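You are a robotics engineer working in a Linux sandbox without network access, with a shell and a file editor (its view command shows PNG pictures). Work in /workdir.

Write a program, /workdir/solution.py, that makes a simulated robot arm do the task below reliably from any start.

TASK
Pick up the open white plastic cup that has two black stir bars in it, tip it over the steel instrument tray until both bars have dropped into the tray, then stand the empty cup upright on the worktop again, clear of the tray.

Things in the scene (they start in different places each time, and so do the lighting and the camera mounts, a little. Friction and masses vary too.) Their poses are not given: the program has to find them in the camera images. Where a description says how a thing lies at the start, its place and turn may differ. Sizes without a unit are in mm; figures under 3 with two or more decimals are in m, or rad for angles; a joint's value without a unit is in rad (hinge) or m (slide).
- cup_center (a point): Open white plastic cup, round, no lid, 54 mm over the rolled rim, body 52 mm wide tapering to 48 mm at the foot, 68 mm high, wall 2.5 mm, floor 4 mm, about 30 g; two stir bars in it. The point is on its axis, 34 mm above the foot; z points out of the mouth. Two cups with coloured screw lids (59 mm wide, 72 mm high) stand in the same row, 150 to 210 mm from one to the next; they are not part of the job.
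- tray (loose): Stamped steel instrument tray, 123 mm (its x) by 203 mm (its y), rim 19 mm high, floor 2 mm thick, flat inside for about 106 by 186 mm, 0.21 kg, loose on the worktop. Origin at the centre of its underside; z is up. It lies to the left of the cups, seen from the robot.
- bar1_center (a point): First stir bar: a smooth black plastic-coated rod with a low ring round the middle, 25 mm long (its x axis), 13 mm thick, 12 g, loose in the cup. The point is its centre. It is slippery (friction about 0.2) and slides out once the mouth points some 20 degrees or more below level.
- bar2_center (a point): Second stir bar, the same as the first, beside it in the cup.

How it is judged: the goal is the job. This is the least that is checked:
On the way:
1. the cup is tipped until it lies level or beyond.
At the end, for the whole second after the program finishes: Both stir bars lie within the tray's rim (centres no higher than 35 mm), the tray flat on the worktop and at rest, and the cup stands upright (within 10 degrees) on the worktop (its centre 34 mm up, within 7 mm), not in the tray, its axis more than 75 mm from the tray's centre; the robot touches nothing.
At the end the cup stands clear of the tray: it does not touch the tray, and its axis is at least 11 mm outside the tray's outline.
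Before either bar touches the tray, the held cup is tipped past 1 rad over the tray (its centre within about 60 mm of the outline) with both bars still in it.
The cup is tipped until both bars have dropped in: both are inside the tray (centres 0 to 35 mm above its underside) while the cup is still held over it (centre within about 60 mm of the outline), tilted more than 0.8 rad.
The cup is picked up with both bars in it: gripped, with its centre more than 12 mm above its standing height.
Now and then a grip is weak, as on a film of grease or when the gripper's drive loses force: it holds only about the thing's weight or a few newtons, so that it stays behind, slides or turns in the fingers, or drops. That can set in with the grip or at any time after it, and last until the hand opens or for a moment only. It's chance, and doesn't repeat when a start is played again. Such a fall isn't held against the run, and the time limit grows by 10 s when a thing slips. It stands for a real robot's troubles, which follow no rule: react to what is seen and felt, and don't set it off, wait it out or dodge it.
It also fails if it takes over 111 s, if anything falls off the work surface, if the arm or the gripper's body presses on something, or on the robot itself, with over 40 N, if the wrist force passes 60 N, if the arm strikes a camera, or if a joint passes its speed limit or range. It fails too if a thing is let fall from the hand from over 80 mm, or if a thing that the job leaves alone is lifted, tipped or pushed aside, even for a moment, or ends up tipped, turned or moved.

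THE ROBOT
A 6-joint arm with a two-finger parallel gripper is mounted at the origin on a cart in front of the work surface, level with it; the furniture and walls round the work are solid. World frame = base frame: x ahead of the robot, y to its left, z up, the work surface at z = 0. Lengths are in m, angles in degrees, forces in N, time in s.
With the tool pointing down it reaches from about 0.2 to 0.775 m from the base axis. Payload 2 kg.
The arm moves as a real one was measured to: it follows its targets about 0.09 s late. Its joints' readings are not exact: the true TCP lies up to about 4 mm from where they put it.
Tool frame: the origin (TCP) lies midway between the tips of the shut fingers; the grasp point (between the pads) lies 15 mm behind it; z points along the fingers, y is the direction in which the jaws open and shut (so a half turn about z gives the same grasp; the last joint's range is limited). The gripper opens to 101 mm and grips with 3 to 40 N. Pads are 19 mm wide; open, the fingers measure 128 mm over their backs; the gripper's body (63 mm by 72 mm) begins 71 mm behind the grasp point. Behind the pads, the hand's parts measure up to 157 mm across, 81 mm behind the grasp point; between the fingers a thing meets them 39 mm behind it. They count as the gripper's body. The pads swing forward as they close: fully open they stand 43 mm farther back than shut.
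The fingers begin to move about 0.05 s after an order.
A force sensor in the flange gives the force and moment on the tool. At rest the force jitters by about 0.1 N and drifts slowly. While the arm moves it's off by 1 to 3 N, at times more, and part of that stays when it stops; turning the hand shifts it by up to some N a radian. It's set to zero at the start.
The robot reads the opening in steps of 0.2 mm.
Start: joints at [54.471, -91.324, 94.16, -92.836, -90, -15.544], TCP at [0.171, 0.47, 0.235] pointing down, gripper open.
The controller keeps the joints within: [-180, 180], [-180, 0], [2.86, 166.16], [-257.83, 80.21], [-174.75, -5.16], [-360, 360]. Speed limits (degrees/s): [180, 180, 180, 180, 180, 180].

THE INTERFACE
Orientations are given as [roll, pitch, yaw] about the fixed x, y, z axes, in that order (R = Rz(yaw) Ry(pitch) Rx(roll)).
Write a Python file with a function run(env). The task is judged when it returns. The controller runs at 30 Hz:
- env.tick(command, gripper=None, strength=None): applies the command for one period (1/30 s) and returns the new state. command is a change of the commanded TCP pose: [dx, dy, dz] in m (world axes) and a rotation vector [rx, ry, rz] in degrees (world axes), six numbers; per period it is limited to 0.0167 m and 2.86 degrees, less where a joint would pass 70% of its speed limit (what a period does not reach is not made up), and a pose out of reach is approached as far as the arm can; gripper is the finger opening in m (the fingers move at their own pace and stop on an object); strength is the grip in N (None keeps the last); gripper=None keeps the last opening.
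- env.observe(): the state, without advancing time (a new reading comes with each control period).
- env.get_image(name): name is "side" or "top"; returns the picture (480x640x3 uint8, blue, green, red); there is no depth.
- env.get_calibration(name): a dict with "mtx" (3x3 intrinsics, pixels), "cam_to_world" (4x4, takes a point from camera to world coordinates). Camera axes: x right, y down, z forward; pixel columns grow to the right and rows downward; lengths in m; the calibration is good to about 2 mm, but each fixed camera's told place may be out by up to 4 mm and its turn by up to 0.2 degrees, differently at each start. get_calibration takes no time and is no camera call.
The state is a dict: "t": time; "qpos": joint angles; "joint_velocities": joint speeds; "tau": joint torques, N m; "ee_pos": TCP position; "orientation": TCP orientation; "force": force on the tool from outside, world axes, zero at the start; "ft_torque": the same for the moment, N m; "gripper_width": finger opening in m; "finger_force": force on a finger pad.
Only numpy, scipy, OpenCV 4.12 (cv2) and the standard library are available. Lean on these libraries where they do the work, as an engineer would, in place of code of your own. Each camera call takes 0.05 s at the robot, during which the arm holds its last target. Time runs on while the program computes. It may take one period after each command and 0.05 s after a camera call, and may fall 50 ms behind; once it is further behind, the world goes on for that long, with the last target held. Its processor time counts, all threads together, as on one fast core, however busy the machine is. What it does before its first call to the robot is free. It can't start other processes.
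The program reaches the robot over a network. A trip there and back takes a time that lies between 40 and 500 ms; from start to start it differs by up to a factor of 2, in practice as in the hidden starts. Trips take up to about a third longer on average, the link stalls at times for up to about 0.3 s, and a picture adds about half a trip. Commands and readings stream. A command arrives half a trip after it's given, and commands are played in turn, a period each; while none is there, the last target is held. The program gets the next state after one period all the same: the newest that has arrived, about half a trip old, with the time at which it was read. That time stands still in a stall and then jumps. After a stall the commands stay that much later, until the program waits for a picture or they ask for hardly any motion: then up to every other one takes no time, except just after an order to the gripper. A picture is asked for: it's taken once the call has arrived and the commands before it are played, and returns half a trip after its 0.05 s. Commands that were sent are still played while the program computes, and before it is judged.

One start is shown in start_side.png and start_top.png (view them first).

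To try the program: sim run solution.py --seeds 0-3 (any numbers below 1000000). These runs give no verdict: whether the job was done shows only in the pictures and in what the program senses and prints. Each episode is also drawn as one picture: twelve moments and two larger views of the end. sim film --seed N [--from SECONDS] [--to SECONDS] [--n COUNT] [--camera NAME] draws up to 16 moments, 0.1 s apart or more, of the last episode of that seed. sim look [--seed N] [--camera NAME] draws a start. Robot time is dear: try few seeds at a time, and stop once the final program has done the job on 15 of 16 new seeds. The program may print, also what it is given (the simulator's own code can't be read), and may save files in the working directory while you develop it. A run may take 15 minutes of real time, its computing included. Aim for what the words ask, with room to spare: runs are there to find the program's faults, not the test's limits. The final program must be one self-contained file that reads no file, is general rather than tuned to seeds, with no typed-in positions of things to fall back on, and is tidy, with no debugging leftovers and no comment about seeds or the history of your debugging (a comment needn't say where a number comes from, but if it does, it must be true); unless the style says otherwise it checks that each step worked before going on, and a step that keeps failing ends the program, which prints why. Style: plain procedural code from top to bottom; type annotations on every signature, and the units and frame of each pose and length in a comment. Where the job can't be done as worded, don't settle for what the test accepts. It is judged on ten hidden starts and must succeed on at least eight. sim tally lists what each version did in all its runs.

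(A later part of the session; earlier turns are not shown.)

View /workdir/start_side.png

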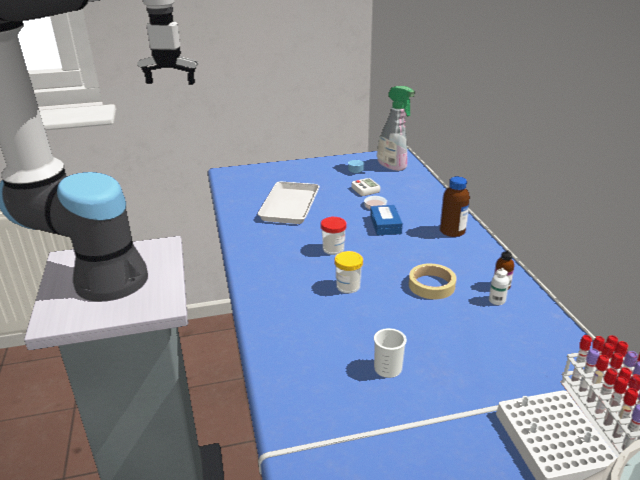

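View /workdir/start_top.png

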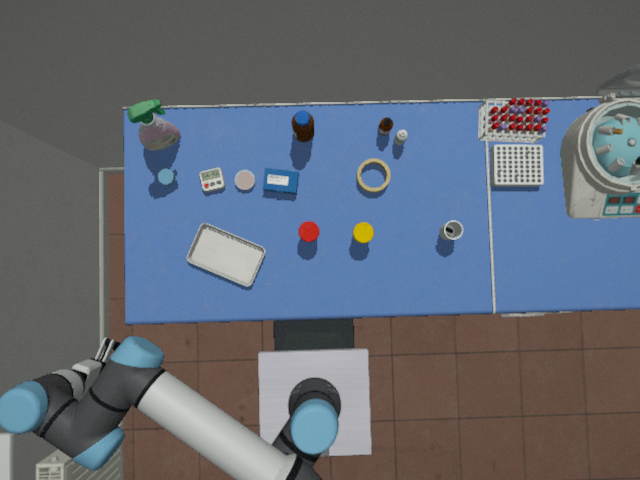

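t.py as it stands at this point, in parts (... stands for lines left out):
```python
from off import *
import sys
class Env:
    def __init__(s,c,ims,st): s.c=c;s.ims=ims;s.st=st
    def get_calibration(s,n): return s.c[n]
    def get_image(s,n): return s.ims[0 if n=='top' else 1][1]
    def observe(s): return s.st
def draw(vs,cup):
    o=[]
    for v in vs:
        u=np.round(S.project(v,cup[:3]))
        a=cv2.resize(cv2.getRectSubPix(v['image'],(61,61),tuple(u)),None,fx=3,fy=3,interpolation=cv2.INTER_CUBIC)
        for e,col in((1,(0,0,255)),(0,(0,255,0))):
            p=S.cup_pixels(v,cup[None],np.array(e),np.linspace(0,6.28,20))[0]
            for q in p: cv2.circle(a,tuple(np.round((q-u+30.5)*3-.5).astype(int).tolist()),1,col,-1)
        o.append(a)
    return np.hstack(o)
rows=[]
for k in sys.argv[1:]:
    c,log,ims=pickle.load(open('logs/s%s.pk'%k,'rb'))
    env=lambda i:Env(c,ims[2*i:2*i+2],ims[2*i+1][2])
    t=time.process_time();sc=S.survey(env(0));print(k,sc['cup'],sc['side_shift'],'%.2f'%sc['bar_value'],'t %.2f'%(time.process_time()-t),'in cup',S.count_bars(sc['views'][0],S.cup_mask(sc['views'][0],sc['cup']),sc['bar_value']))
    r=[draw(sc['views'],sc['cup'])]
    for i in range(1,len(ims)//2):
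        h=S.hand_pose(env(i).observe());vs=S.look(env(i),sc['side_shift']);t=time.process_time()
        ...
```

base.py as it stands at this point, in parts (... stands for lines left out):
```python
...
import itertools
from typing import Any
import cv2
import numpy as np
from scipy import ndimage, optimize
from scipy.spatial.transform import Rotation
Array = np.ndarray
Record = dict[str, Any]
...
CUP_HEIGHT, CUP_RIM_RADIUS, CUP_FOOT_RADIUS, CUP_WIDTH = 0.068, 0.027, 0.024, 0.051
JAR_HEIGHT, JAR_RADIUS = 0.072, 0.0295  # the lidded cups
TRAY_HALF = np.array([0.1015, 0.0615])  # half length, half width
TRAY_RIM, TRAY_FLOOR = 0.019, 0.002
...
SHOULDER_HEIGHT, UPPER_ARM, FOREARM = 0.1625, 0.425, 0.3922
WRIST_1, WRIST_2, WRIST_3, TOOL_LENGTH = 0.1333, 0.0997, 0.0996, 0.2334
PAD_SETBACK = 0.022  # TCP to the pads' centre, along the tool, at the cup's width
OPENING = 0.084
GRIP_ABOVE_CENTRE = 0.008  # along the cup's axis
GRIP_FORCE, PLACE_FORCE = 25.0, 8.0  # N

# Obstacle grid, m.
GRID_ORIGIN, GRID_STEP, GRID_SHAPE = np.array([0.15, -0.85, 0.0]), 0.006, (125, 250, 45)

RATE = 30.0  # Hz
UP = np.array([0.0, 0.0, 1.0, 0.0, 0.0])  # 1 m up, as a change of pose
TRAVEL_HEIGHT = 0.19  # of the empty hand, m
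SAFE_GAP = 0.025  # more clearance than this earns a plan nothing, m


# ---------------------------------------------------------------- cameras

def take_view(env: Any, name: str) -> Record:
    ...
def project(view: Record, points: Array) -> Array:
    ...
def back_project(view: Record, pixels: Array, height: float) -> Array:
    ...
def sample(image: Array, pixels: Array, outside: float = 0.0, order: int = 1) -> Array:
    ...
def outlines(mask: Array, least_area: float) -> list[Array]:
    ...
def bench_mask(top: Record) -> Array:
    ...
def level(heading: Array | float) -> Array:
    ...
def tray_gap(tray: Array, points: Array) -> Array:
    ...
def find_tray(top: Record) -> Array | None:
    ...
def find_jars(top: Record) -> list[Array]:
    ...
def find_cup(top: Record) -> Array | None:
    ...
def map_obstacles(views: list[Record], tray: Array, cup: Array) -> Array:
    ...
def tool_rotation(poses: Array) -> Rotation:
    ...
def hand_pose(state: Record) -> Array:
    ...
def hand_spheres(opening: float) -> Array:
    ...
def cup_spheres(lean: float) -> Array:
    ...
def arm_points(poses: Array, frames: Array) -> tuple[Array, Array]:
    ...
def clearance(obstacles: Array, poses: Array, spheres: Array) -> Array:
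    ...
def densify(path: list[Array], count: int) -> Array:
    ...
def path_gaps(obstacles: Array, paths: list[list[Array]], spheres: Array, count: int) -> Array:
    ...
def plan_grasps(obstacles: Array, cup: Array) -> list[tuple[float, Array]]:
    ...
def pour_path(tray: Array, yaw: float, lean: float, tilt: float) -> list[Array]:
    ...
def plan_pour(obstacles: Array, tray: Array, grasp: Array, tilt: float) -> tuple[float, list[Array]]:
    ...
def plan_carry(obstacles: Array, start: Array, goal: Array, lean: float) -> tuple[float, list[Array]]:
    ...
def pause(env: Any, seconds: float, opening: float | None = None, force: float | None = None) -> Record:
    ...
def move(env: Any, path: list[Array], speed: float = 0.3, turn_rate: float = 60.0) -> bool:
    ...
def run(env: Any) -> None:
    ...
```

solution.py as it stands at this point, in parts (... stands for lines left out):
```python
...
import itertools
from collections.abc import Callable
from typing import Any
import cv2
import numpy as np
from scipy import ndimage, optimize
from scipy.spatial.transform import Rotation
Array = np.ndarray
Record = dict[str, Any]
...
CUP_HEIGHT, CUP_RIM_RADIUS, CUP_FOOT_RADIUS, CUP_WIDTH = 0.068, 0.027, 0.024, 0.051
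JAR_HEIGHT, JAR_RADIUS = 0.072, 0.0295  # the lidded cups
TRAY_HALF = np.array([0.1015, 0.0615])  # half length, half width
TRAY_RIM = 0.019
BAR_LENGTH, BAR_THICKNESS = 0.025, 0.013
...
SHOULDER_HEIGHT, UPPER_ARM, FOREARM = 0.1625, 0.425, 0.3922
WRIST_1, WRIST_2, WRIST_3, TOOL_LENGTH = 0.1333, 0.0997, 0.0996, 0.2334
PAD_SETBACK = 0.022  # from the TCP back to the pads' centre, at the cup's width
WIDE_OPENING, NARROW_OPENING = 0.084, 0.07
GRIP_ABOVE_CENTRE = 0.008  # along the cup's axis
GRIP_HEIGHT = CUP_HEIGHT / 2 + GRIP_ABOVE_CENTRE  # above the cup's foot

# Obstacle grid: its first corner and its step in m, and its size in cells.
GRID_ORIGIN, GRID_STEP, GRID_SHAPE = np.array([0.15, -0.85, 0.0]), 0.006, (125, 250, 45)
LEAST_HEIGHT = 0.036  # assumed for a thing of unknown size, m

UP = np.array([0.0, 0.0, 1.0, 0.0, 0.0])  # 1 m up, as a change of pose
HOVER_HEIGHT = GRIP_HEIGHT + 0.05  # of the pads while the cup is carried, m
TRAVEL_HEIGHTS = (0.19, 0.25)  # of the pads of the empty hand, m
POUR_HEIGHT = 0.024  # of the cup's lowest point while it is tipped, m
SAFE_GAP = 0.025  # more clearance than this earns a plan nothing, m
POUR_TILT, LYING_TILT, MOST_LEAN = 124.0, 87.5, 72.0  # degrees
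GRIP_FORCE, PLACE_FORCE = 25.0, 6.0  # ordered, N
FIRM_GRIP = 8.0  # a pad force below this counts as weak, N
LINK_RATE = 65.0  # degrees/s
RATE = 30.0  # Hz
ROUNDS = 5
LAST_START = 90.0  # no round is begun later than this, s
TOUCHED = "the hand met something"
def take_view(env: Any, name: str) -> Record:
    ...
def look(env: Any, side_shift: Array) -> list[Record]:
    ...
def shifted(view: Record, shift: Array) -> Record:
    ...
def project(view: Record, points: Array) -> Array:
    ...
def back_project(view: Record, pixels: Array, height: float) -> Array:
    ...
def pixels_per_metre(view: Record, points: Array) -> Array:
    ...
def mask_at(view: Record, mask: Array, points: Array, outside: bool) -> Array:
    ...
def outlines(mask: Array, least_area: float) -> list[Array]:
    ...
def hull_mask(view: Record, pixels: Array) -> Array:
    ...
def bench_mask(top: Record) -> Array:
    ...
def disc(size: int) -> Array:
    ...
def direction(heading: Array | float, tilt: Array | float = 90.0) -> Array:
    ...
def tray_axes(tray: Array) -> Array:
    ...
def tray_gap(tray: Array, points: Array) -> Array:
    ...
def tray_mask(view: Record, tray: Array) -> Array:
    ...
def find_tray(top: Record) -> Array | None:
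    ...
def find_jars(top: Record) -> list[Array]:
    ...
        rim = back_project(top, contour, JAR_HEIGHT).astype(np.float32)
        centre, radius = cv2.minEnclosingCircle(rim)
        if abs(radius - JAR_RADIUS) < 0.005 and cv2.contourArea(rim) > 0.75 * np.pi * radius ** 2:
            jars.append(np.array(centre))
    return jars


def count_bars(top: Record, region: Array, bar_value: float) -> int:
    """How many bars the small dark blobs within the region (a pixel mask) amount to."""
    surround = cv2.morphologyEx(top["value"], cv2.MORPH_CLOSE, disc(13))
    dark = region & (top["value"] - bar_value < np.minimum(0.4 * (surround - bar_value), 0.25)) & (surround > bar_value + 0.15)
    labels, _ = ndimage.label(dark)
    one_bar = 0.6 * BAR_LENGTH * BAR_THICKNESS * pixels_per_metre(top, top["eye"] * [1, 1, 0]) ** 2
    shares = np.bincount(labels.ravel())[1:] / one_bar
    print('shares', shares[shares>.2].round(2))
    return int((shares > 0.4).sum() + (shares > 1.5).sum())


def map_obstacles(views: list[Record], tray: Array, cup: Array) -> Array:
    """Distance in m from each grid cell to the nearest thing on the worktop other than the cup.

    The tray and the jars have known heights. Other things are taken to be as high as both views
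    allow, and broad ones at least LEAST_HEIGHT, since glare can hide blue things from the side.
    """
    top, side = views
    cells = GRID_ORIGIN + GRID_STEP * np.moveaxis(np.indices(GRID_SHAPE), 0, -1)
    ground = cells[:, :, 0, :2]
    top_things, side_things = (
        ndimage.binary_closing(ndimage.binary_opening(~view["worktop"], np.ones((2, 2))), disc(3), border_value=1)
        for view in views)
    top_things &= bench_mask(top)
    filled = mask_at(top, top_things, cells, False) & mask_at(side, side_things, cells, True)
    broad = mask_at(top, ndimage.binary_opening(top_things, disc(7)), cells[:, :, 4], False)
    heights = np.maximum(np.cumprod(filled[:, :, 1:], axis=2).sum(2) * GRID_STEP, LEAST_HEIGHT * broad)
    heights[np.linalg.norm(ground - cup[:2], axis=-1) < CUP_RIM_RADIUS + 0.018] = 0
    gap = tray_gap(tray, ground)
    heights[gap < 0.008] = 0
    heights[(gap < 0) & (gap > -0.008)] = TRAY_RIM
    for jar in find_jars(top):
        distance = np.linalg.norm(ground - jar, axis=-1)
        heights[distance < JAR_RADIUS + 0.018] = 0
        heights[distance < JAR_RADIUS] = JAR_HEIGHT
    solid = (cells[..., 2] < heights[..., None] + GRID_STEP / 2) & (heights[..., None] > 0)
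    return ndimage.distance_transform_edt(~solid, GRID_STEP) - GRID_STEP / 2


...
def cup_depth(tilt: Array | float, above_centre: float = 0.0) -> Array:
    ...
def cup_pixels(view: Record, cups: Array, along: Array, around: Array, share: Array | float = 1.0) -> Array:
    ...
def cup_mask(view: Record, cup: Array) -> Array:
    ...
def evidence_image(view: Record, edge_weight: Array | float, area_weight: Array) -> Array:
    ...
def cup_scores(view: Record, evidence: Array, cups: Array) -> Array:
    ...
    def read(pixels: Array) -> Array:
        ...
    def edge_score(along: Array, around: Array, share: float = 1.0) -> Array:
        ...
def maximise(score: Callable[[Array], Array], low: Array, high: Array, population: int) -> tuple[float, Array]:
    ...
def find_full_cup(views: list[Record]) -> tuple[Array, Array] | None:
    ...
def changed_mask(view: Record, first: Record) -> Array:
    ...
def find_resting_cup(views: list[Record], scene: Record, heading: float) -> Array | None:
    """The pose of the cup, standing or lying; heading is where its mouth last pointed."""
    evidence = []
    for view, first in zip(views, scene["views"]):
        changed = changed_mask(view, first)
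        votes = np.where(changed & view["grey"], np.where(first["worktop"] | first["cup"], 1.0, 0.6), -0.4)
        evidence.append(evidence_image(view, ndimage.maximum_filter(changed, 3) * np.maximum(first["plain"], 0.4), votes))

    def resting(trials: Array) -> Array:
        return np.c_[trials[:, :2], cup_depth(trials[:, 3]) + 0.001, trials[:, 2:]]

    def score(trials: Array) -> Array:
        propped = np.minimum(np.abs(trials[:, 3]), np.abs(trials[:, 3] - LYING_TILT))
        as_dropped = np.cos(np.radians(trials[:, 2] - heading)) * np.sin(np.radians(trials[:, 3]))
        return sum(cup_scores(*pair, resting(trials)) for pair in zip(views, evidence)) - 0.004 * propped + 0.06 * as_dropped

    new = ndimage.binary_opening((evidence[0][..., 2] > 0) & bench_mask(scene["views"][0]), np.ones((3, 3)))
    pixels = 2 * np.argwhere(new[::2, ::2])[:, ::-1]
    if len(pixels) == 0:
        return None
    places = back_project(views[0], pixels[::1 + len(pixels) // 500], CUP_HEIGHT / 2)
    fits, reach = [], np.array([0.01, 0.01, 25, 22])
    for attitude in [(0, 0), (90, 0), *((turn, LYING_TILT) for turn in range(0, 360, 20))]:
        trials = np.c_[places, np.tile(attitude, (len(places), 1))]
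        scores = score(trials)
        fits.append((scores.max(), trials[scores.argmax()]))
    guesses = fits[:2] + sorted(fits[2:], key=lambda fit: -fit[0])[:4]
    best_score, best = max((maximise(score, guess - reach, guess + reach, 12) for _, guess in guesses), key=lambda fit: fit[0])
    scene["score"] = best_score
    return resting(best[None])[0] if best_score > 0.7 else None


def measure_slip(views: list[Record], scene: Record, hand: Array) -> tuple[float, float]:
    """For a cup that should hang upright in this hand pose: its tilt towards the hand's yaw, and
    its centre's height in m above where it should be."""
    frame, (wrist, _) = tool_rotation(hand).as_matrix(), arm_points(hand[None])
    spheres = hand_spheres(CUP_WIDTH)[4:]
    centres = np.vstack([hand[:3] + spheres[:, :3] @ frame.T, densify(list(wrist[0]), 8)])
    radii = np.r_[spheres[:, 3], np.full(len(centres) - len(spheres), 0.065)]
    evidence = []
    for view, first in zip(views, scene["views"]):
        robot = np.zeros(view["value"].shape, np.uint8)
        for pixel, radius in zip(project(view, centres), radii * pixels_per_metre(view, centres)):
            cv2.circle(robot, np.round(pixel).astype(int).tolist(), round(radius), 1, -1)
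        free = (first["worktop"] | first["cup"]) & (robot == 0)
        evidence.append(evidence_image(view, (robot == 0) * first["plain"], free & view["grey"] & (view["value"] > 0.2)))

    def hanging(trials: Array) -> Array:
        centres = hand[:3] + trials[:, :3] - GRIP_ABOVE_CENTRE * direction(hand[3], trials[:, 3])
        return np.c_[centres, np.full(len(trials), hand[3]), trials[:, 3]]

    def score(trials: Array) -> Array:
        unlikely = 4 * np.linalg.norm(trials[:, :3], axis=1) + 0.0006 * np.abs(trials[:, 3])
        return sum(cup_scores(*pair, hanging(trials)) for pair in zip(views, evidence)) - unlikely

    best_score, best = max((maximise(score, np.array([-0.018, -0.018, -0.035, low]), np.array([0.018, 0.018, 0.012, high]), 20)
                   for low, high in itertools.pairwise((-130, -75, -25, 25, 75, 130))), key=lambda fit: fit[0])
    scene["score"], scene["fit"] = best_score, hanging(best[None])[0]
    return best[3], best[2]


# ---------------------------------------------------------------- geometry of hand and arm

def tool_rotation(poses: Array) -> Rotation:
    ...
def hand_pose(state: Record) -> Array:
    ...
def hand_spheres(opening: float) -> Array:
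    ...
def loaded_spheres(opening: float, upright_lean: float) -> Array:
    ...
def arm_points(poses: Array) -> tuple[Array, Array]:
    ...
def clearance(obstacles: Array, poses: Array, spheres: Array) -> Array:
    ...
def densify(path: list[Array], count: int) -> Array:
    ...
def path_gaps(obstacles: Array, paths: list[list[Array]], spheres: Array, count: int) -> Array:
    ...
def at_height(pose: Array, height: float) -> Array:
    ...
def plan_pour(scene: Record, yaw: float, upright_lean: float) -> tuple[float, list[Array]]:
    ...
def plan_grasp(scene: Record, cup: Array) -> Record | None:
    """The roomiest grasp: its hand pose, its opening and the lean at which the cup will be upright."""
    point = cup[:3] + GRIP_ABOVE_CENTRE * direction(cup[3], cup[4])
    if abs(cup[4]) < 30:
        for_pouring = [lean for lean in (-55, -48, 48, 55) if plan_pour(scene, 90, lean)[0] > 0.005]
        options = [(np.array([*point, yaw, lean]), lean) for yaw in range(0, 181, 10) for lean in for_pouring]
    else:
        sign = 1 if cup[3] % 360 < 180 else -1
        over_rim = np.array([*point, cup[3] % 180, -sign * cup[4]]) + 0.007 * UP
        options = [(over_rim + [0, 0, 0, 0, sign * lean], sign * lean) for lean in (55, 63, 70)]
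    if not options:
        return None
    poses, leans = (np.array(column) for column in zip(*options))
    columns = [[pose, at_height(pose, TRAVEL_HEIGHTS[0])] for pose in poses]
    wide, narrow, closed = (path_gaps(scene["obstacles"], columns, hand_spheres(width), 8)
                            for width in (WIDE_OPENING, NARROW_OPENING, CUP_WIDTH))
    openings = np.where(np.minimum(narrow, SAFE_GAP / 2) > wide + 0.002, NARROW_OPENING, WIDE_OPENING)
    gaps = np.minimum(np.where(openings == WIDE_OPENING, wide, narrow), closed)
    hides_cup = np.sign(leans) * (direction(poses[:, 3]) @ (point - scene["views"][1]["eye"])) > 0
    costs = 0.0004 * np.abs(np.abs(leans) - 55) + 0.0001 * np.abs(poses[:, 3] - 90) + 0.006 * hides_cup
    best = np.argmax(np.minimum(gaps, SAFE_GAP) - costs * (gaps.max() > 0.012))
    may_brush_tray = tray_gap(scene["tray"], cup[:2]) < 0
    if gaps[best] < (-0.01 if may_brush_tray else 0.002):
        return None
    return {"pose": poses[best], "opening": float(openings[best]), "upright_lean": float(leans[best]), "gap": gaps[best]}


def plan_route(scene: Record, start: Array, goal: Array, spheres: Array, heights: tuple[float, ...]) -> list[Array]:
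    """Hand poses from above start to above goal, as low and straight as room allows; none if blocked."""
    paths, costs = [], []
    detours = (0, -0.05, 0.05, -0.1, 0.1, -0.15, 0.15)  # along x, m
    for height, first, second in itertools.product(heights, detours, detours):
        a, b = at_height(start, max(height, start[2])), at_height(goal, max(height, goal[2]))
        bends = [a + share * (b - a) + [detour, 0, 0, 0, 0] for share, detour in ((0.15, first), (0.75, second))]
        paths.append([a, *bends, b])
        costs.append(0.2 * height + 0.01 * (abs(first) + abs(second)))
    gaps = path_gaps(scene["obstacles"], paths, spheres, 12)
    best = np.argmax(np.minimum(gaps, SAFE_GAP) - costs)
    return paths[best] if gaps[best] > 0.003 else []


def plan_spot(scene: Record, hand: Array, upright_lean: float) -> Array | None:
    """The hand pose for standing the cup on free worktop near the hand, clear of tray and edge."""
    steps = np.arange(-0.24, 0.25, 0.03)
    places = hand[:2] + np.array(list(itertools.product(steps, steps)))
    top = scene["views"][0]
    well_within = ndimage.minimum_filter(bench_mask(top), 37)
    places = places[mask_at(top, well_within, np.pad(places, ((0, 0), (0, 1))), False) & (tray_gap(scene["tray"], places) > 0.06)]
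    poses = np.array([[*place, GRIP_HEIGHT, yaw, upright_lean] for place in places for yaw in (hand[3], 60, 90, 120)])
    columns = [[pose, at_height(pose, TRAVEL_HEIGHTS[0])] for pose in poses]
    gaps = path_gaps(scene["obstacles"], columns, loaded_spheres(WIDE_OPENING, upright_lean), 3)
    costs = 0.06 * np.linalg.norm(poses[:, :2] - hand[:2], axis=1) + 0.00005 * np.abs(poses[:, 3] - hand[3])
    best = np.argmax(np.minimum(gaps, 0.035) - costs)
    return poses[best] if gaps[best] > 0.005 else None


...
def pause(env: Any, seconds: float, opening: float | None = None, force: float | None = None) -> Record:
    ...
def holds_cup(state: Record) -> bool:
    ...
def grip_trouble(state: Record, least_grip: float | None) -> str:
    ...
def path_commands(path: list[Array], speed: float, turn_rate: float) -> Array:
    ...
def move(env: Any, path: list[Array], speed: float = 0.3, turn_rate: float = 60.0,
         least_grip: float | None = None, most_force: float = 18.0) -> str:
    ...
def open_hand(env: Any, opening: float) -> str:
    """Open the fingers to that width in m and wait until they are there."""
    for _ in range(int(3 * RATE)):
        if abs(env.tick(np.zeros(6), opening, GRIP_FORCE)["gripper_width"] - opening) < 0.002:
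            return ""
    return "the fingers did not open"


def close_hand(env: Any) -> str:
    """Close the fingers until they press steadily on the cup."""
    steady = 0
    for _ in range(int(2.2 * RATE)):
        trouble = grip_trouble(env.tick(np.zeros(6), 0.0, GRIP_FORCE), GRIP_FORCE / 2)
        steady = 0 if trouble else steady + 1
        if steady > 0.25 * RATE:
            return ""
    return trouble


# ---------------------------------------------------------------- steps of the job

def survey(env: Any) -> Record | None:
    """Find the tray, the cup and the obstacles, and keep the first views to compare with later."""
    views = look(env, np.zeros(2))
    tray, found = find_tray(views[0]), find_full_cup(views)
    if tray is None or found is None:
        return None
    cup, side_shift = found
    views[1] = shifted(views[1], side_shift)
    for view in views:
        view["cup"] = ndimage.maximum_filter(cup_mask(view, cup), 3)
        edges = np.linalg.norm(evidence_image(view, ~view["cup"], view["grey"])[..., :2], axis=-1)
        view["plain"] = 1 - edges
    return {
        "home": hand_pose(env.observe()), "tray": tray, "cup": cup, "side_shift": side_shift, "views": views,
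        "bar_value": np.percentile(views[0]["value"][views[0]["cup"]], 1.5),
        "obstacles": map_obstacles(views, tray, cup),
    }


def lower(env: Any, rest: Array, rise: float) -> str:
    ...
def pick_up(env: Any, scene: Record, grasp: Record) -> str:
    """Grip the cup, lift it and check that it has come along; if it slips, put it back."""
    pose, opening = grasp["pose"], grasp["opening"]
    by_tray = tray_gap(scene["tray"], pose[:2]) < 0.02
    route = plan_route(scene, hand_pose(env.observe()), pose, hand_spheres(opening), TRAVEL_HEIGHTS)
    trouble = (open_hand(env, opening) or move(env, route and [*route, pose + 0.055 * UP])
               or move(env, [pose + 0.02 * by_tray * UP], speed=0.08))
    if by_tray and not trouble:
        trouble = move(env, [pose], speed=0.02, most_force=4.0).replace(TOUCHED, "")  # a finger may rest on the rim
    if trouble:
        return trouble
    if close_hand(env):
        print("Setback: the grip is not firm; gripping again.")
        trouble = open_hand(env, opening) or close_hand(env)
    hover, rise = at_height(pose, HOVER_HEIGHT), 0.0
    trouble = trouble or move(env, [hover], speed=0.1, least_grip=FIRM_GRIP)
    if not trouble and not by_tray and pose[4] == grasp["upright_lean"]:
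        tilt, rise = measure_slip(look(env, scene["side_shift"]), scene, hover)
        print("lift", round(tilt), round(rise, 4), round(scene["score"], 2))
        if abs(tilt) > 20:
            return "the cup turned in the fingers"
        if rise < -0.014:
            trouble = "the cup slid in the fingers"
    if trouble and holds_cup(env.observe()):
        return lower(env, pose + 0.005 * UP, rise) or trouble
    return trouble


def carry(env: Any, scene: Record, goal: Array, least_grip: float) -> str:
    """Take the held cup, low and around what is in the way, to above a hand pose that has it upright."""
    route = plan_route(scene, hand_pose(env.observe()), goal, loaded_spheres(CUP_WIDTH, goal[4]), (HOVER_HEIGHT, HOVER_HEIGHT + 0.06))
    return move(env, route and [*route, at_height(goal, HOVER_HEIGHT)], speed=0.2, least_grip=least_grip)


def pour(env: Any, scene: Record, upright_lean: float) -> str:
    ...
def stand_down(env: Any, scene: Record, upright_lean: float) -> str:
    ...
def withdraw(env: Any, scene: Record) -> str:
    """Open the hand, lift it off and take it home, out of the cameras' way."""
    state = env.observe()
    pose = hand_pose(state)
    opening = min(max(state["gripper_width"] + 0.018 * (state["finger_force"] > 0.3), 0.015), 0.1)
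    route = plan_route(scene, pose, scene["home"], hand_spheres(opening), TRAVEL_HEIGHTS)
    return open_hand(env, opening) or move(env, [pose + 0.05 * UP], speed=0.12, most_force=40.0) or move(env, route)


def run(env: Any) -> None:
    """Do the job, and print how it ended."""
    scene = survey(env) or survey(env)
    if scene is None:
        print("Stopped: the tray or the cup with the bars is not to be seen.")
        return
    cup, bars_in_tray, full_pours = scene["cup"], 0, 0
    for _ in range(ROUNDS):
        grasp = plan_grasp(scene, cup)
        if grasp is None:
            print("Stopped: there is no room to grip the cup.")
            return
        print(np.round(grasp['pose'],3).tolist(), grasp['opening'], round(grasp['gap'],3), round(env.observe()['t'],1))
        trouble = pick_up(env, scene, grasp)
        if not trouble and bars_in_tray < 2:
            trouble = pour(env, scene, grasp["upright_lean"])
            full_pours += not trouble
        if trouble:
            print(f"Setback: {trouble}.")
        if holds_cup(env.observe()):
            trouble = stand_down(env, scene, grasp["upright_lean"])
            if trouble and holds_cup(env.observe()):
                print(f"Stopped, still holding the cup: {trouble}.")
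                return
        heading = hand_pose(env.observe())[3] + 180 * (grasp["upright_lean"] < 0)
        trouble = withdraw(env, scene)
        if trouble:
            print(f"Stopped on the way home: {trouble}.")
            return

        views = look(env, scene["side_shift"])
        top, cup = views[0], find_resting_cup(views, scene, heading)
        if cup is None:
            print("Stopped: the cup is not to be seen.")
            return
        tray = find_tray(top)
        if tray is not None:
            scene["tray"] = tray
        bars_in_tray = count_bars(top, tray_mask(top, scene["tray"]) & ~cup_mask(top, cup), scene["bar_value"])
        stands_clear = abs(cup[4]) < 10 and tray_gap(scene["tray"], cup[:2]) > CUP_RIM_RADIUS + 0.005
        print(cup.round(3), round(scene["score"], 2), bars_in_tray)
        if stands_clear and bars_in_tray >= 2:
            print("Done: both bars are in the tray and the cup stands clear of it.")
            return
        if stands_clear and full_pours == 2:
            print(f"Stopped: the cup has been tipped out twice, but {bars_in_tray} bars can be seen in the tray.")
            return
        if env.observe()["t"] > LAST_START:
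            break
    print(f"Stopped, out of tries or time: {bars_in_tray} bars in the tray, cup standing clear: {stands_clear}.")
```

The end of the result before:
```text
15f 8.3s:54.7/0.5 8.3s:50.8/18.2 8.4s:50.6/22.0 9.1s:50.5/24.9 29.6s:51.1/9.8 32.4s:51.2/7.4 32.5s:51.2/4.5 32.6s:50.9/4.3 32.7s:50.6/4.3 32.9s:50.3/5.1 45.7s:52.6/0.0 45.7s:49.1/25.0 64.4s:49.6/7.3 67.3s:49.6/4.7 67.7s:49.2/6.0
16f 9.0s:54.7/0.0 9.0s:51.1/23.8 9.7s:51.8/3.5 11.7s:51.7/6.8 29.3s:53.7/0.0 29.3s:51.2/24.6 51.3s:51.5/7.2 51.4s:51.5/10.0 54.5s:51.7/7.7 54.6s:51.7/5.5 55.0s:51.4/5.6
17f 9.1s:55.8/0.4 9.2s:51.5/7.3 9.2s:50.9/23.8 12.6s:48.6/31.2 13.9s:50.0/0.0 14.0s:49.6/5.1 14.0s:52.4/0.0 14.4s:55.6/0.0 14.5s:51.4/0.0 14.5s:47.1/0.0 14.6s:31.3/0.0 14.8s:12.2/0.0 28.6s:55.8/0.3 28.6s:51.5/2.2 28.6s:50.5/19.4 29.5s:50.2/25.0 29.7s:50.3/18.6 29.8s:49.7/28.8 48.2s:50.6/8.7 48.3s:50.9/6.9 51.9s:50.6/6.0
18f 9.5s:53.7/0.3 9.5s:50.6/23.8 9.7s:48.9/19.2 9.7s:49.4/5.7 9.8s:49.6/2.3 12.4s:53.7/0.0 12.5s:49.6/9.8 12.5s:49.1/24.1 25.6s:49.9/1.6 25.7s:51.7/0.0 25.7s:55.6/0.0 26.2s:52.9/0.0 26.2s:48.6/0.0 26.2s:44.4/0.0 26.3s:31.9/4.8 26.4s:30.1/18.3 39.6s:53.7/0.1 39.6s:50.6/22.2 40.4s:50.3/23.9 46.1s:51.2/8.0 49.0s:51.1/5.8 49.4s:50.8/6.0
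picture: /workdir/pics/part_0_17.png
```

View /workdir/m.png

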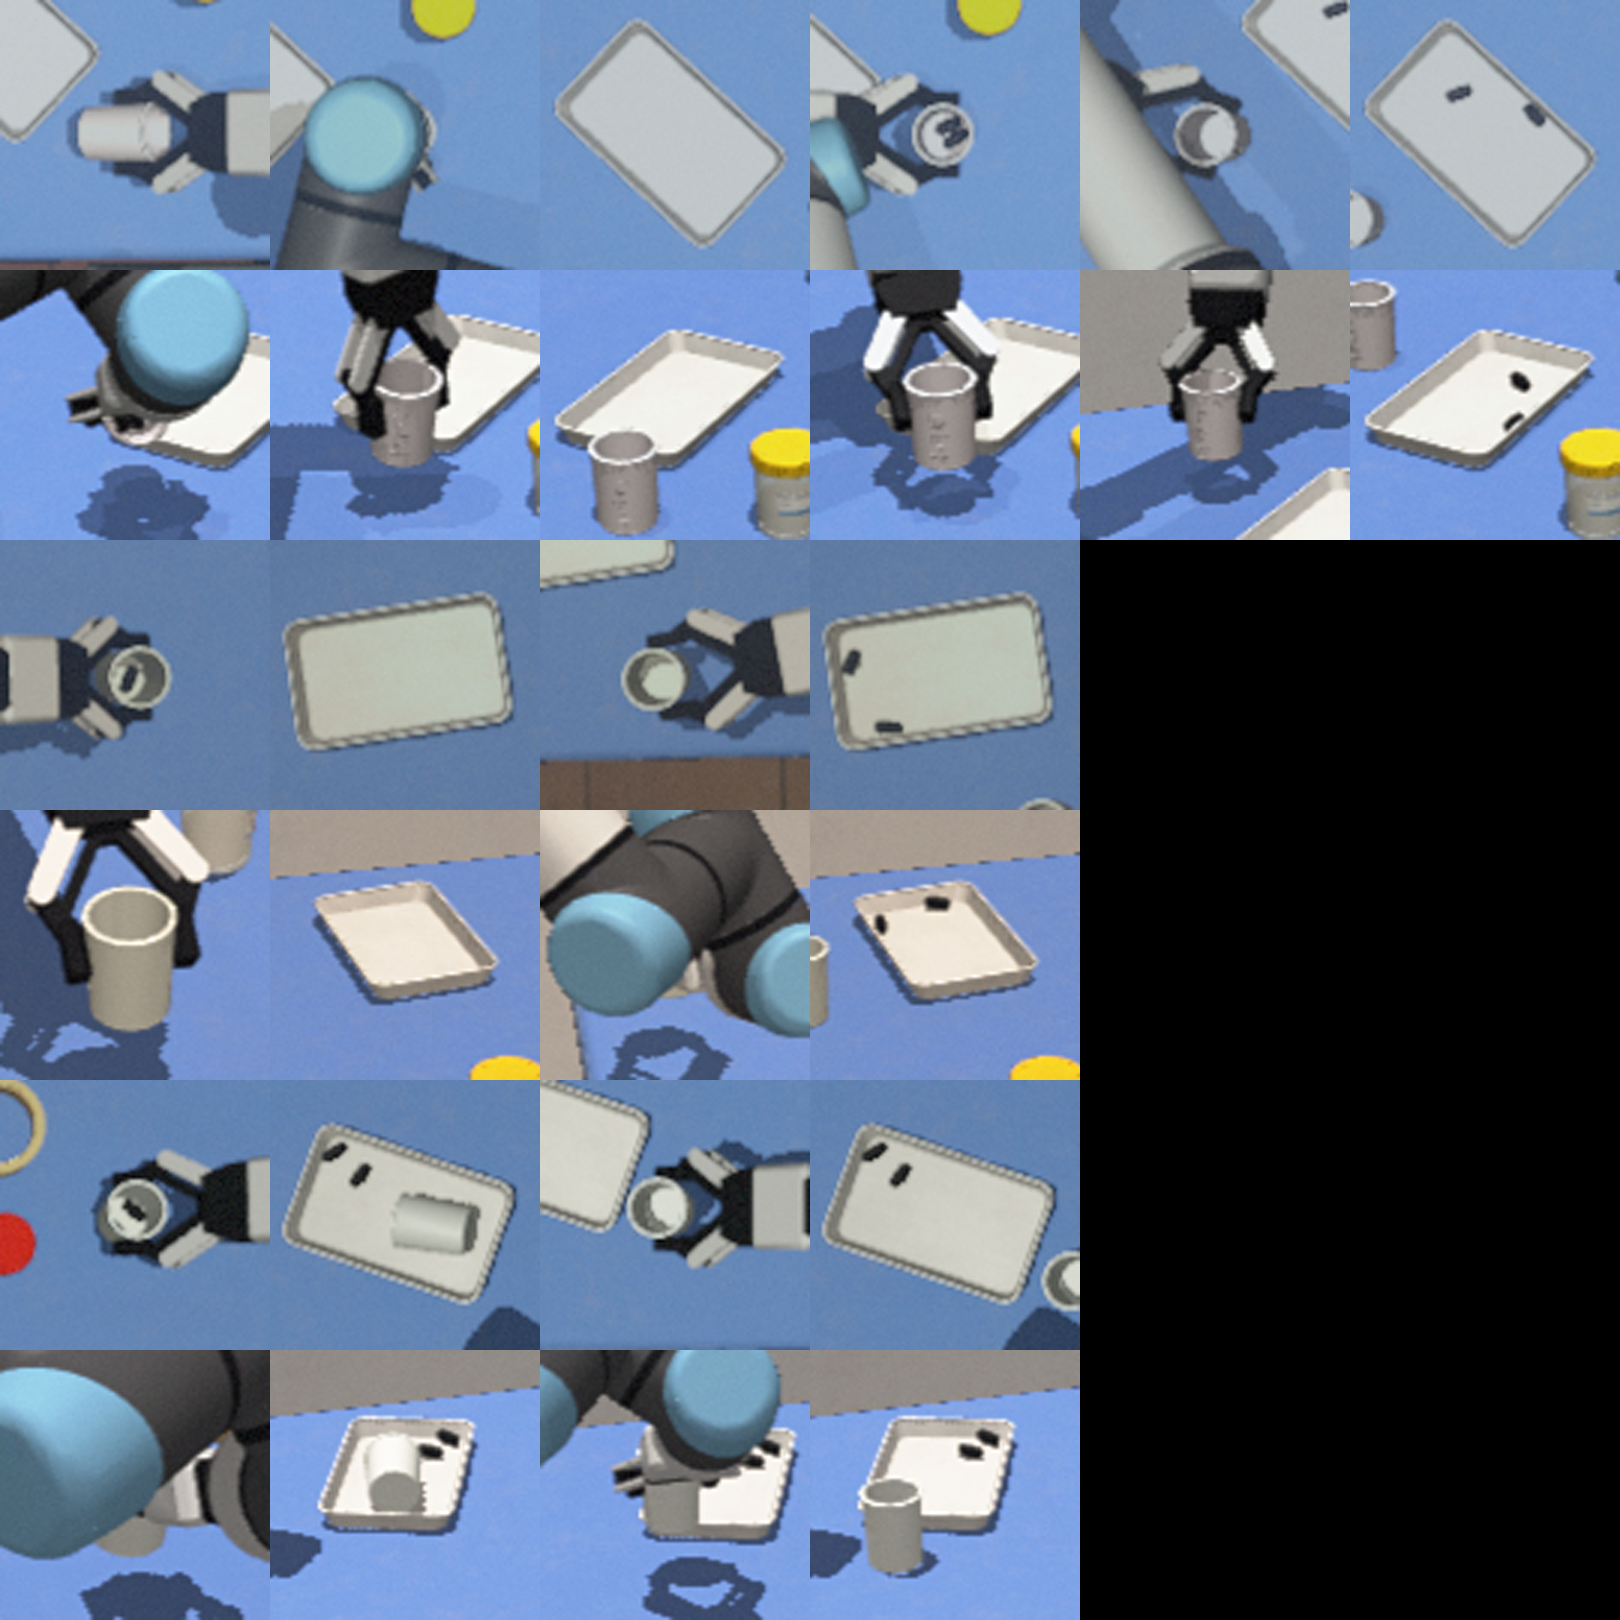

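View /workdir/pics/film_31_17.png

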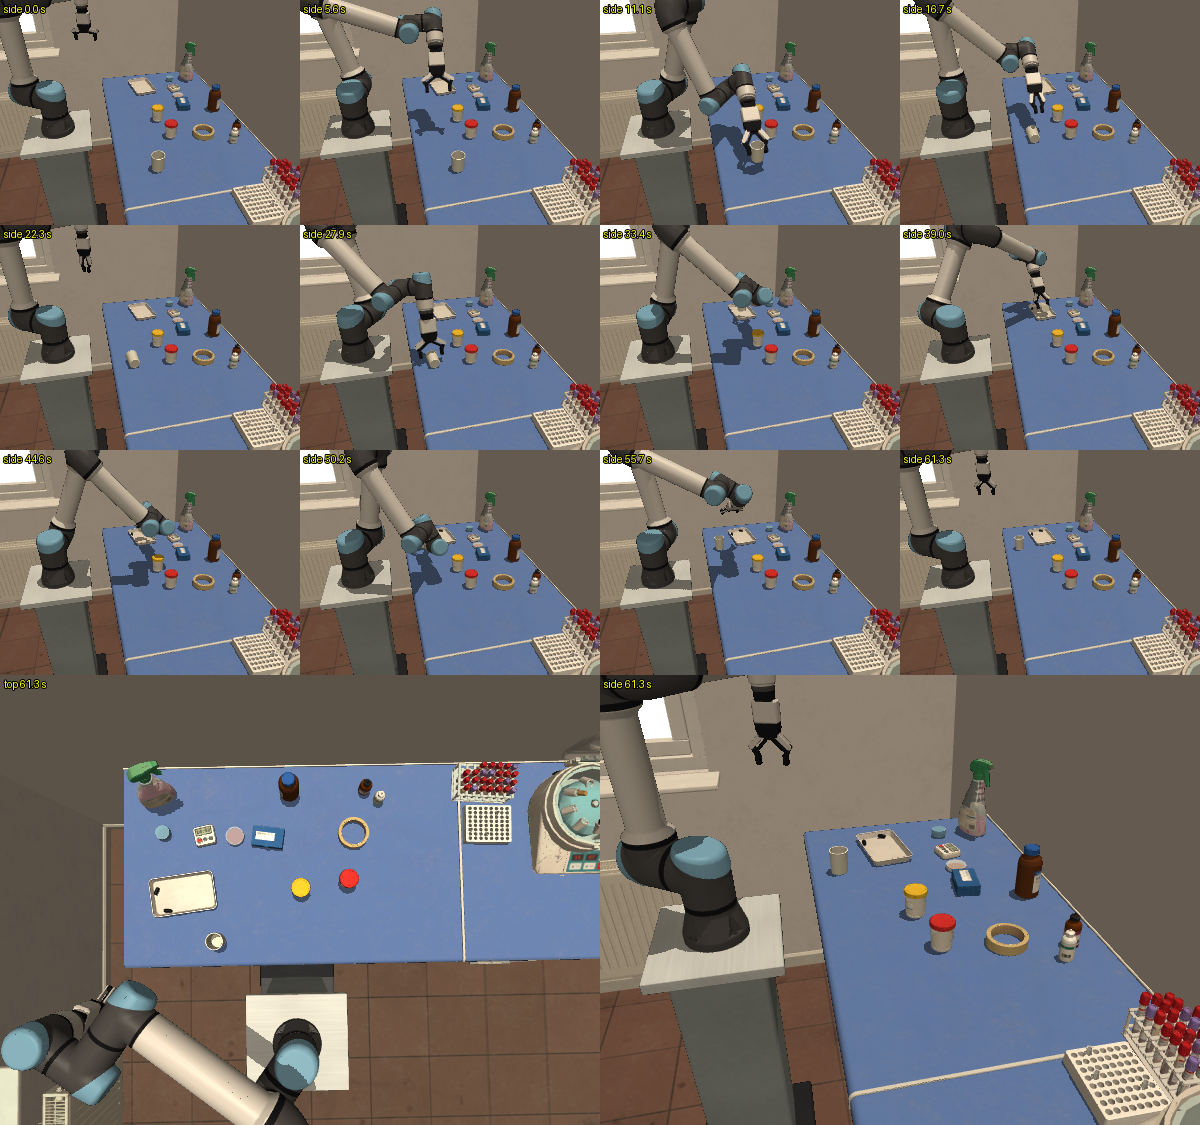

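```bash
cd /workdir; cat > t6.py <<'E'
exec(open('t.py').read().split('rows=[]')[0])
from scipy import ndimage as N
for k in '3 4 5 6 7 8 9 10 12 14c 11f 13f 15f 16f 17f 18f'.split():
    c,log,ims=pickle.load(open('logs/s%s.pk'%k,'rb'));env=lambda i:Env(c,ims[2*i:2*i+2],ims[2*i+1][2])
    sc=S.survey(env(0));top=S.look(env(len(ims)//2-1),sc['side_shift'])[0];b=sc['bar_value'];V=top['value'];R=S.tray_mask(top,sc['tray'])
    sur=cv2.morphologyEx(V,cv2.MORPH_CLOSE,S.disc(13));one=.025*.013*S.pixels_per_metre(top,top['eye']*[1,1,0])**2
    o=[]
    for th in(.25,.18,.12):
        l,_=N.label(R&(V-b<np.minimum(.4*(sur-b),th))&(sur>b+.15));s=np.bincount(l.ravel())[1:]/one;o.append(s[s>.08].round(2))
    lo=np.sort(V[R])[12];hi=np.median(V[R])
    l,_=N.label(R&(V<lo+.15*(hi-lo)));s=np.bincount(l.ravel())[1:]/one
    print(k,'%.2f %.2f %.2f'%(b,lo,hi),*o,'|',s[s>.08].round(2))
E
python3 t6.py
```

```text
3 0.07 0.07 1.22 [0.6 0.6] [0.52 0.52] [0.52 0.5 ] | [0.52 0.52]
4 0.08 0.09 1.03 [0.63 0.6 ] [0.53 0.55] [0.5  0.48] | [0.53 0.48]
5 0.08 0.15 1.08 [0.55 0.55] [0.52 0.47] [0.26 0.39] | [0.52 0.52]
6 0.31 0.32 1.02 [0.1  0.65 0.71] [0.58 0.68] [0.58 0.55] | [0.58 0.55]
7 0.11 0.10 1.10 [0.63 0.65] [0.53 0.63] [0.48 0.53] | [0.5  0.55]
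8 0.07 0.08 1.14 [0.54 0.59] [0.52 0.52] [0.44 0.49] | [0.49 0.52]
9 0.01 0.06 1.09 [0.55 0.62] [0.44 0.55] [0.39 0.44] | [0.47 0.57]
10 0.12 0.24 1.16 [0.5  0.55] [0.47 0.45] [0.13 0.24] | [0.53 0.55]
12 0.04 0.07 1.10 [0.58 0.55] [0.5 0.5] [0.42 0.45] | [0.5 0.5]
14c 0.03 0.06 1.00 [0.6  0.63] [0.53 0.58] [0.45 0.3  0.13] | [0.53 0.58]
11f -0.03 0.03 1.10 [0.5  0.53] [0.4  0.45] [0.23 0.43] | [0.45 0.53]
13f 0.22 0.24 1.13 [0.59 0.69] [0.53 0.59] [0.48 0.53] | [0.51 0.59]
15f 0.26 0.28 1.01 [0.63 0.93] [0.58 0.75] [0.58 0.68] | [0.58 0.68]
16f 0.06 0.07 1.07 [0.55 0.63] [0.52 0.5 ] [0.52 0.47] | [0.52 0.5 ]
17f 0.18 0.19 1.23 [0.68 0.65] [0.65 0.63] [0.6  0.58] | [0.65 0.6 ]
18f 0.04 0.06 1.19 [0.65 0.57] [0.6  0.49] [0.52 0.47] | [0.6  0.49]
```

```bash
cd /workdir; python3 - <<'E'
import re
s=open('solution.py').read()
def rep(a,b,n=1):
    global s
    assert s.count(a)==n,a
    s=s.replace(a,b)
a=s.index("def count_bars(");b=s.index("def map_obstacles(")
s=s[:a]+'''def count_bars(top: Record, region: Array, bar_value: float) -> int:
    """How many bars the black blobs within the region (a pixel mask) amount to; two may touch.

    bar_value is how bright the bars looked in the cup, which tells them from shadows.
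    """
    darkest, floor = np.percentile(top["value"][region], [0.4, 50])
    labels, _ = ndimage.label(region & (top["value"] < min(darkest, bar_value + 0.12) + 0.15 * (floor - darkest)))
    black_of_one_bar = 0.55 * BAR_LENGTH * BAR_THICKNESS * pixels_per_metre(top, top["eye"] * [1, 1, 0]) ** 2
    shares = np.bincount(labels.ravel())[1:] / black_of_one_bar
    return int((shares > 0.45).sum() + (shares > 1.5).sum())


'''+s[b:]
a=s.index("def close_hand(");b=s.index("# ---------------------------------------------------------------- steps")
s=s[:a]+'''def close_hand(env: Any) -> str:
    """Close the fingers on the cup and check the grip once they have come to rest."""
    ticks_at_cup = 0
    for _ in range(int(2.5 * RATE)):
        ticks_at_cup += holds_cup(env.tick(np.zeros(6), 0.0, GRIP_FORCE))
        if ticks_at_cup > 0.45 * RATE:
            break
    return grip_trouble(env.observe(), GRIP_FORCE / 2)


'''+s[b:]
a=s.index("def plan_route(");b=s.index("def plan_spot(")
s=s[:a]+'''def inland(scene: Record, poses: Array) -> Array:
    """Whether poses (n, 5) lie over the worktop, well away from its edge."""
    return mask_at(scene["views"][0], scene["inland"], poses[:, :3] * [1, 1, 0], False)


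def plan_route(scene: Record, start: Array, goal: Array, spheres: Array, loaded: bool) -> list[Array]:
    """Hand poses from above start to above goal, as low and straight as room allows; none if blocked.

    A loaded hand keeps low and away from the worktop's edge, in case the cup should drop.
    """
    paths, costs = [], []
    detours = (0, -0.05, 0.05, -0.1, 0.1, -0.15, 0.15)  # along x, m
    for extra, first, second in itertools.product((0, 0.06), detours, detours):
        height = extra + (HOVER_HEIGHT if loaded else TRAVEL_HEIGHT)
        a, b = at_height(start, max(height, start[2])), at_height(goal, max(height, goal[2]))
        bends = np.array([a + share * (b - a) + [detour, 0, 0, 0, 0] for share, detour in ((0.15, first), (0.75, second))])
        paths.append([a, *bends, b])
        costs.append(0.2 * extra + 0.01 * (abs(first) + abs(second)) + 0.015 * (loaded and not inland(scene, bends).all()))
    gaps = path_gaps(scene["obstacles"], paths, spheres, 12)
    best = np.argmax(np.where(gaps > 0.002, np.minimum(gaps, SAFE_GAP) - costs, -1))
    return paths[best] if gaps[best] > 0.002 else []


'''+s[b:]
a=s.index("    places = hand[:2] + np.array(list(");b=s.index("    columns = [[pose, at_height(pose, TRAVEL_HEIGHTS[0])] for pose in poses]\n    gaps = path_gaps(scene[\"obstacles\"], columns, loaded")
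s=s[:a]+'''    poses = np.array([[hand[0] + x, hand[1] + y, GRIP_HEIGHT, yaw, upright_lean]
                      for x, y, yaw in itertools.product(steps, steps, (hand[3], 60, 90, 120))])
    poses = poses[inland(scene, poses) & (tray_gap(scene["tray"], poses[:, :2]) > 0.06)]
'''+s[b:]
rep("hand_spheres(opening), TRAVEL_HEIGHTS)","hand_spheres(opening), loaded=False)",2)
rep("(HOVER_HEIGHT, HOVER_HEIGHT + 0.06))","loaded=True)")
rep("TRAVEL_HEIGHTS[0]","TRAVEL_HEIGHT",2)
rep("TRAVEL_HEIGHTS = (0.19, 0.25)","TRAVEL_HEIGHT = 0.19")
rep('''        "obstacles": map_obstacles(views, tray, cup),
''','''        "inland": ndimage.minimum_filter(bench_mask(views[0]), 41),
        "obstacles": map_obstacles(views, tray, cup),
''')
rep("speed=0.2, least_grip=least_grip","speed=0.15, least_grip=least_grip")
rep('''    scene["score"] = best_score
''','')
rep('''    scene["score"], scene["fit"] = best_score, hanging(best[None])[0]
''','')
rep('''    best_score, best = max((maximise(score, np.array([-0.018, -0.018, -0.035, low]), np.array([0.018, 0.018, 0.012, high]), 20)
                   for low, high in itertools.pairwise((-130, -75, -25, 25, 75, 130))), key=lambda fit: fit[0])
''','''    fits = [maximise(score, np.array([-0.018, -0.018, -0.035, low]), np.array([0.018, 0.018, 0.012, high]), 20)
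            for low, high in itertools.pairwise((-130, -75, -25, 25, 75, 130))]
    _, best = max(fits, key=lambda fit: fit[0])
''')
rep(', "gap": gaps[best]}','}')
s=re.sub(r'\n *print\(("lift"|"hover"|np\.round\(grasp|cup\.round)[^\n]*','',s)
rep('''            print("Done: both bars are in the tray and the cup stands clear of it.")''','''            print(f"Done: both bars are in the tray, and the cup stands {1000 * gap:.0f} mm from it.")''')
rep('''        stands_clear = abs(cup[4]) < 10 and tray_gap(scene["tray"], cup[:2]) > CUP_RIM_RADIUS + 0.005
''','''        gap = tray_gap(scene["tray"], cup[:2]) - CUP_RIM_RADIUS
        stands_clear = abs(cup[4]) < 15 and gap > 0.005
''')
open('solution.py','w').write(s)
E
cat > t6.py <<'E'
exec(open('t.py').read().split('rows=[]')[0])
for k in '3 4 5 6 7 8 9 10 12 3c 9c 20c 14c 11f 13f 15f 16f 17f 18f'.split():
    c,log,ims=pickle.load(open('logs/s%s.pk'%k,'rb'));env=lambda i:Env(c,ims[2*i:2*i+2],ims[2*i+1][2])
    sc=S.survey(env(0));o=[]
    for i in range(len(ims)//2):
        if env(i).observe()['ee_pos'][2]>.2:
            vs=S.look(env(i),sc['side_shift']);top=vs[0];cup=S.find_resting_cup(vs,sc,90) if i else sc['cup']
            o.append((S.count_bars(top,S.tray_mask(top,sc['tray'])&~S.cup_mask(top,cup),sc['bar_value']),int(cup[3]),int(cup[4])))
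    print(k,o)
E
python3 t6.py; sed -i 's/,(.19,.25))/,False)/g; s/,HH)/,True)/g; s/gr\[.gap.\]/.03/' t5.py; python3 t5.py 2 12 | tail -12; awk 'length>130' solution.py | wc -l; sed -n '/steps of the job/,$p' solution.py
```

```text
3 [(0, 0, 0), (2, 107, 0)]
4 [(0, 0, 0), (2, 69, 0)]
5 [(0, 0, 0), (2, 8, 0)]
6 [(0, 0, 0), (2, 23, -1)]
7 [(0, 0, 0), (2, 20, -1)]
8 [(0, 0, 0), (2, 69, 0)]
9 [(0, 0, 0), (2, 9, 0)]
10 [(0, 0, 0), (2, 73, 0)]
12 [(0, 0, 0), (2, 74, 0)]
3c [(0, 0, 0), (0, 99, -4)]
9c [(0, 0, 0), (0, 90, 87)]
20c [(0, 0, 0), (0, 83, 88)]
14c [(0, 0, 0), (2, 305, 86)]
11f [(0, 0, 0), (0, 239, 87), (2, 14, 0)]
13f [(0, 0, 0), (0, 272, 90), (2, 66, -2)]
15f [(0, 0, 0), (0, 72, 0), (2, 82, -2)]
16f [(0, 0, 0), (0, 102, -1), (2, 23, 0)]
17f [(0, 0, 0), (0, 95, 87), (2, 66, 0)]
18f [(0, 0, 0), (2, 81, 89), (2, 17, -3)]
[  0.03    0.017   0.027   0.027   0.092  55.      0.964 122.837  95.389] [  0.525   0.278 115.525] [ 0.453 -0.139  0.5   -0.044  0.448 -0.427]
[  0.03    0.016   0.027   0.027   0.092  55.      0.921 130.27  100.286] [  0.492   0.295 132.913] [ 0.519 -0.09   0.583 -0.371  0.477  0.042]
  lying: r0 [ 0.35   0.194 91.647]
[  0.03    0.016   0.027   0.027   0.092 -48.      0.871  53.288 146.159] [ 0.424  0.333 60.518] [ 0.586 -0.123  0.525 -0.372  0.592 -0.007]
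[  0.03    0.021   0.027   0.027   0.092  55.      0.999 134.61   88.769] [ 0.522  0.249 87.356] [ 0.609 -0.035  0.601 -0.372  0.509 -0.21 ]
[[  0.03    0.011   0.011   0.014   0.092 -55.      0.693  39.835  66.878]
 [  0.03    0.016   0.017   0.026   0.092 -55.      0.879  46.517  80.971]
 [  0.03    0.019   0.022   0.027   0.092 -55.      0.984  58.513  98.094]
 [  0.03    0.021   0.027   0.027   0.092  55.      0.998 101.324 111.859]
 [  0.03    0.022   0.033   0.027   0.152  55.      1.    134.61  146.159]]
1
# ---------------------------------------------------------------- steps of the job

def survey(env: Any) -> Record | None:
    """Find the tray, the cup and the obstacles, and keep the first views to compare with later."""
    views = look(env, np.zeros(2))
    tray, found = find_tray(views[0]), find_full_cup(views)
    if tray is None or found is None:
        return None
    cup, side_shift = found
    views[1] = shifted(views[1], side_shift)
    for view in views:
        view["cup"] = ndimage.maximum_filter(cup_mask(view, cup), 3)
        edges = np.linalg.norm(evidence_image(view, ~view["cup"], view["grey"])[..., :2], axis=-1)
        view["plain"] = 1 - edges
    return {
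        "home": hand_pose(env.observe()), "tray": tray, "cup": cup, "side_shift": side_shift, "views": views,
        "bar_value": np.percentile(views[0]["value"][views[0]["cup"]], 1.5),
        "inland": ndimage.minimum_filter(bench_mask(views[0]), 41),
        "obstacles": map_obstacles(views, tray, cup),
    }


def lower(env: Any, rest: Array, rise: float) -> str:
    """Lower the held cup until it touches, near the hand pose rest, and let go of it.

    rise is how much higher in m the cup may sit in the fingers. The grip is eased first, so that
    the cup gives way in it during the time it takes to feel the touch and stop.
    """
    near = min(rest[2] + max(-rise, 0) + 0.01, hand_pose(pause(env, 0.3, 0.0, PLACE_FORCE))[2])
    trouble = (move(env, [at_height(rest, near)], speed=0.06, least_grip=0.0, most_force=8.0)
               or move(env, [rest - (max(rise, 0) + 0.008) * UP], speed=0.012, least_grip=0.0, most_force=3.0))
    return open_hand(env, NARROW_OPENING) if trouble in ("", TOUCHED) else trouble


def pick_up(env: Any, scene: Record, grasp: Record) -> str:
    """Grip the cup, lift it and check that it has come along; if it slips, put it back."""
    pose, opening = grasp["pose"], grasp["opening"]
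    by_tray = tray_gap(scene["tray"], pose[:2]) < 0.02
    route = plan_route(scene, hand_pose(env.observe()), pose, hand_spheres(opening), loaded=False)
    trouble = (open_hand(env, opening) or move(env, route and [*route, pose + 0.055 * UP])
               or move(env, [pose + 0.02 * by_tray * UP], speed=0.08))
    if by_tray and not trouble:
        trouble = move(env, [pose], speed=0.02, most_force=4.0).replace(TOUCHED, "")  # a finger may rest on the rim
    if trouble:
        return trouble
    if close_hand(env):
        print("Setback: the grip is not firm; gripping again.")
        trouble = open_hand(env, opening) or close_hand(env)
    hover, rise = at_height(pose, HOVER_HEIGHT), 0.0
    trouble = trouble or move(env, [hover], speed=0.1, least_grip=FIRM_GRIP)
    if not trouble and not by_tray and pose[4] == grasp["upright_lean"]:
        tilt, rise = measure_slip(look(env, scene["side_shift"]), scene, hover)
        if abs(tilt) > 20:
            return "the cup turned in the fingers"
        if rise < -0.014:
            trouble = "the cup slid in the fingers"
    if trouble and holds_cup(env.observe()):
        return lower(env, pose + 0.005 * UP, rise) or trouble
    return trouble


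def carry(env: Any, scene: Record, goal: Array, least_grip: float) -> str:
    """Take the held cup, low and around what is in the way, to above a hand pose that has it upright."""
    route = plan_route(scene, hand_pose(env.observe()), goal, loaded_spheres(CUP_WIDTH, goal[4]), loaded=True)
    return move(env, route and [*route, at_height(goal, HOVER_HEIGHT)], speed=0.15, least_grip=least_grip)


def pour(env: Any, scene: Record, upright_lean: float) -> str:
    """Tip the held cup over the tray, slowly from level on so the bars leave gently, and right it again."""
    gap, path = plan_pour(scene, hand_pose(env.observe())[3], upright_lean)
    if gap < 0.003:
        return "there is no room to tip the cup"
    trouble = carry(env, scene, path[0], FIRM_GRIP)
    if trouble:
        return trouble
    trouble = (move(env, path[:8], speed=0.1, turn_rate=50, least_grip=FIRM_GRIP)
               or move(env, path[8:], speed=0.1, turn_rate=16, least_grip=FIRM_GRIP)
               or grip_trouble(pause(env, 1.0), FIRM_GRIP))
    if holds_cup(env.observe()):
        back = at_height(path[0], HOVER_HEIGHT)
        righting = move(env, [at_height(hand_pose(env.observe()), HOVER_HEIGHT - 0.01), back], speed=0.1, least_grip=0.0)
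        trouble = trouble or righting
    return trouble


def stand_down(env: Any, scene: Record, upright_lean: float) -> str:
    """Take the held cup to a free spot, make sure it hangs upright, and lower it until it touches."""
    for _ in range(3):
        spot = plan_spot(scene, hand_pose(env.observe()), upright_lean)
        trouble = "there is no free spot for the cup" if spot is None else carry(env, scene, spot, 0.0)
        if trouble:
            return trouble
        tilt, rise = measure_slip(look(env, scene["side_shift"]), scene, at_height(spot, HOVER_HEIGHT))
        righted = float(np.clip(upright_lean + tilt, -MOST_LEAN, MOST_LEAN))
        if abs(righted - upright_lean) < 12:
            break
        print(f"The cup has turned {tilt:.0f} degrees in the fingers; righting it.")
        upright_lean = righted
    return lower(env, at_height(spot, cup_depth(tilt, GRIP_ABOVE_CENTRE)), rise)


def withdraw(env: Any, scene: Record) -> str:
    """Open the hand, lift it off and take it home, out of the cameras' way."""
    state = env.observe()
    pose = hand_pose(state)
    opening = min(max(state["gripper_width"] + 0.018 * (state["finger_force"] > 0.3), 0.015), 0.1)
    route = plan_route(scene, pose, scene["home"], hand_spheres(opening), loaded=False)
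    return open_hand(env, opening) or move(env, [pose + 0.05 * UP], speed=0.12, most_force=40.0) or move(env, route)


def run(env: Any) -> None:
    """Do the job, and print how it ended."""
    scene = survey(env) or survey(env)
    if scene is None:
        print("Stopped: the tray or the cup with the bars is not to be seen.")
        return
    cup, bars_in_tray, full_pours = scene["cup"], 0, 0
    for _ in range(ROUNDS):
        grasp = plan_grasp(scene, cup)
        if grasp is None:
            print("Stopped: there is no room to grip the cup.")
            return
        trouble = pick_up(env, scene, grasp)
        if not trouble and bars_in_tray < 2:
            trouble = pour(env, scene, grasp["upright_lean"])
            full_pours += not trouble
        if trouble:
            print(f"Setback: {trouble}.")
        if holds_cup(env.observe()):
            trouble = stand_down(env, scene, grasp["upright_lean"])
            if trouble and holds_cup(env.observe()):
                print(f"Stopped, still holding the cup: {trouble}.")
                return
        heading = hand_pose(env.observe())[3] + 180 * (grasp["upright_lean"] < 0)
        trouble = withdraw(env, scene)
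        if trouble:
            print(f"Stopped on the way home: {trouble}.")
            return

        views = look(env, scene["side_shift"])
        top, cup = views[0], find_resting_cup(views, scene, heading)
        if cup is None:
            print("Stopped: the cup is not to be seen.")
            return
        tray = find_tray(top)
        if tray is not None:
            scene["tray"] = tray
        bars_in_tray = count_bars(top, tray_mask(top, scene["tray"]) & ~cup_mask(top, cup), scene["bar_value"])
        gap = tray_gap(scene["tray"], cup[:2]) - CUP_RIM_RADIUS
        stands_clear = abs(cup[4]) < 15 and gap > 0.005
        if stands_clear and bars_in_tray >= 2:
            print(f"Done: both bars are in the tray, and the cup stands {1000 * gap:.0f} mm from it.")
            return
        if stands_clear and full_pours == 2:
            print(f"Stopped: the cup has been tipped out twice, but {bars_in_tray} bars can be seen in the tray.")
            return
        if env.observe()["t"] > LAST_START:
            break
    print(f"Stopped, out of tries or time: {bars_in_tray} bars in the tray, cup standing clear: {stands_clear}.")
```

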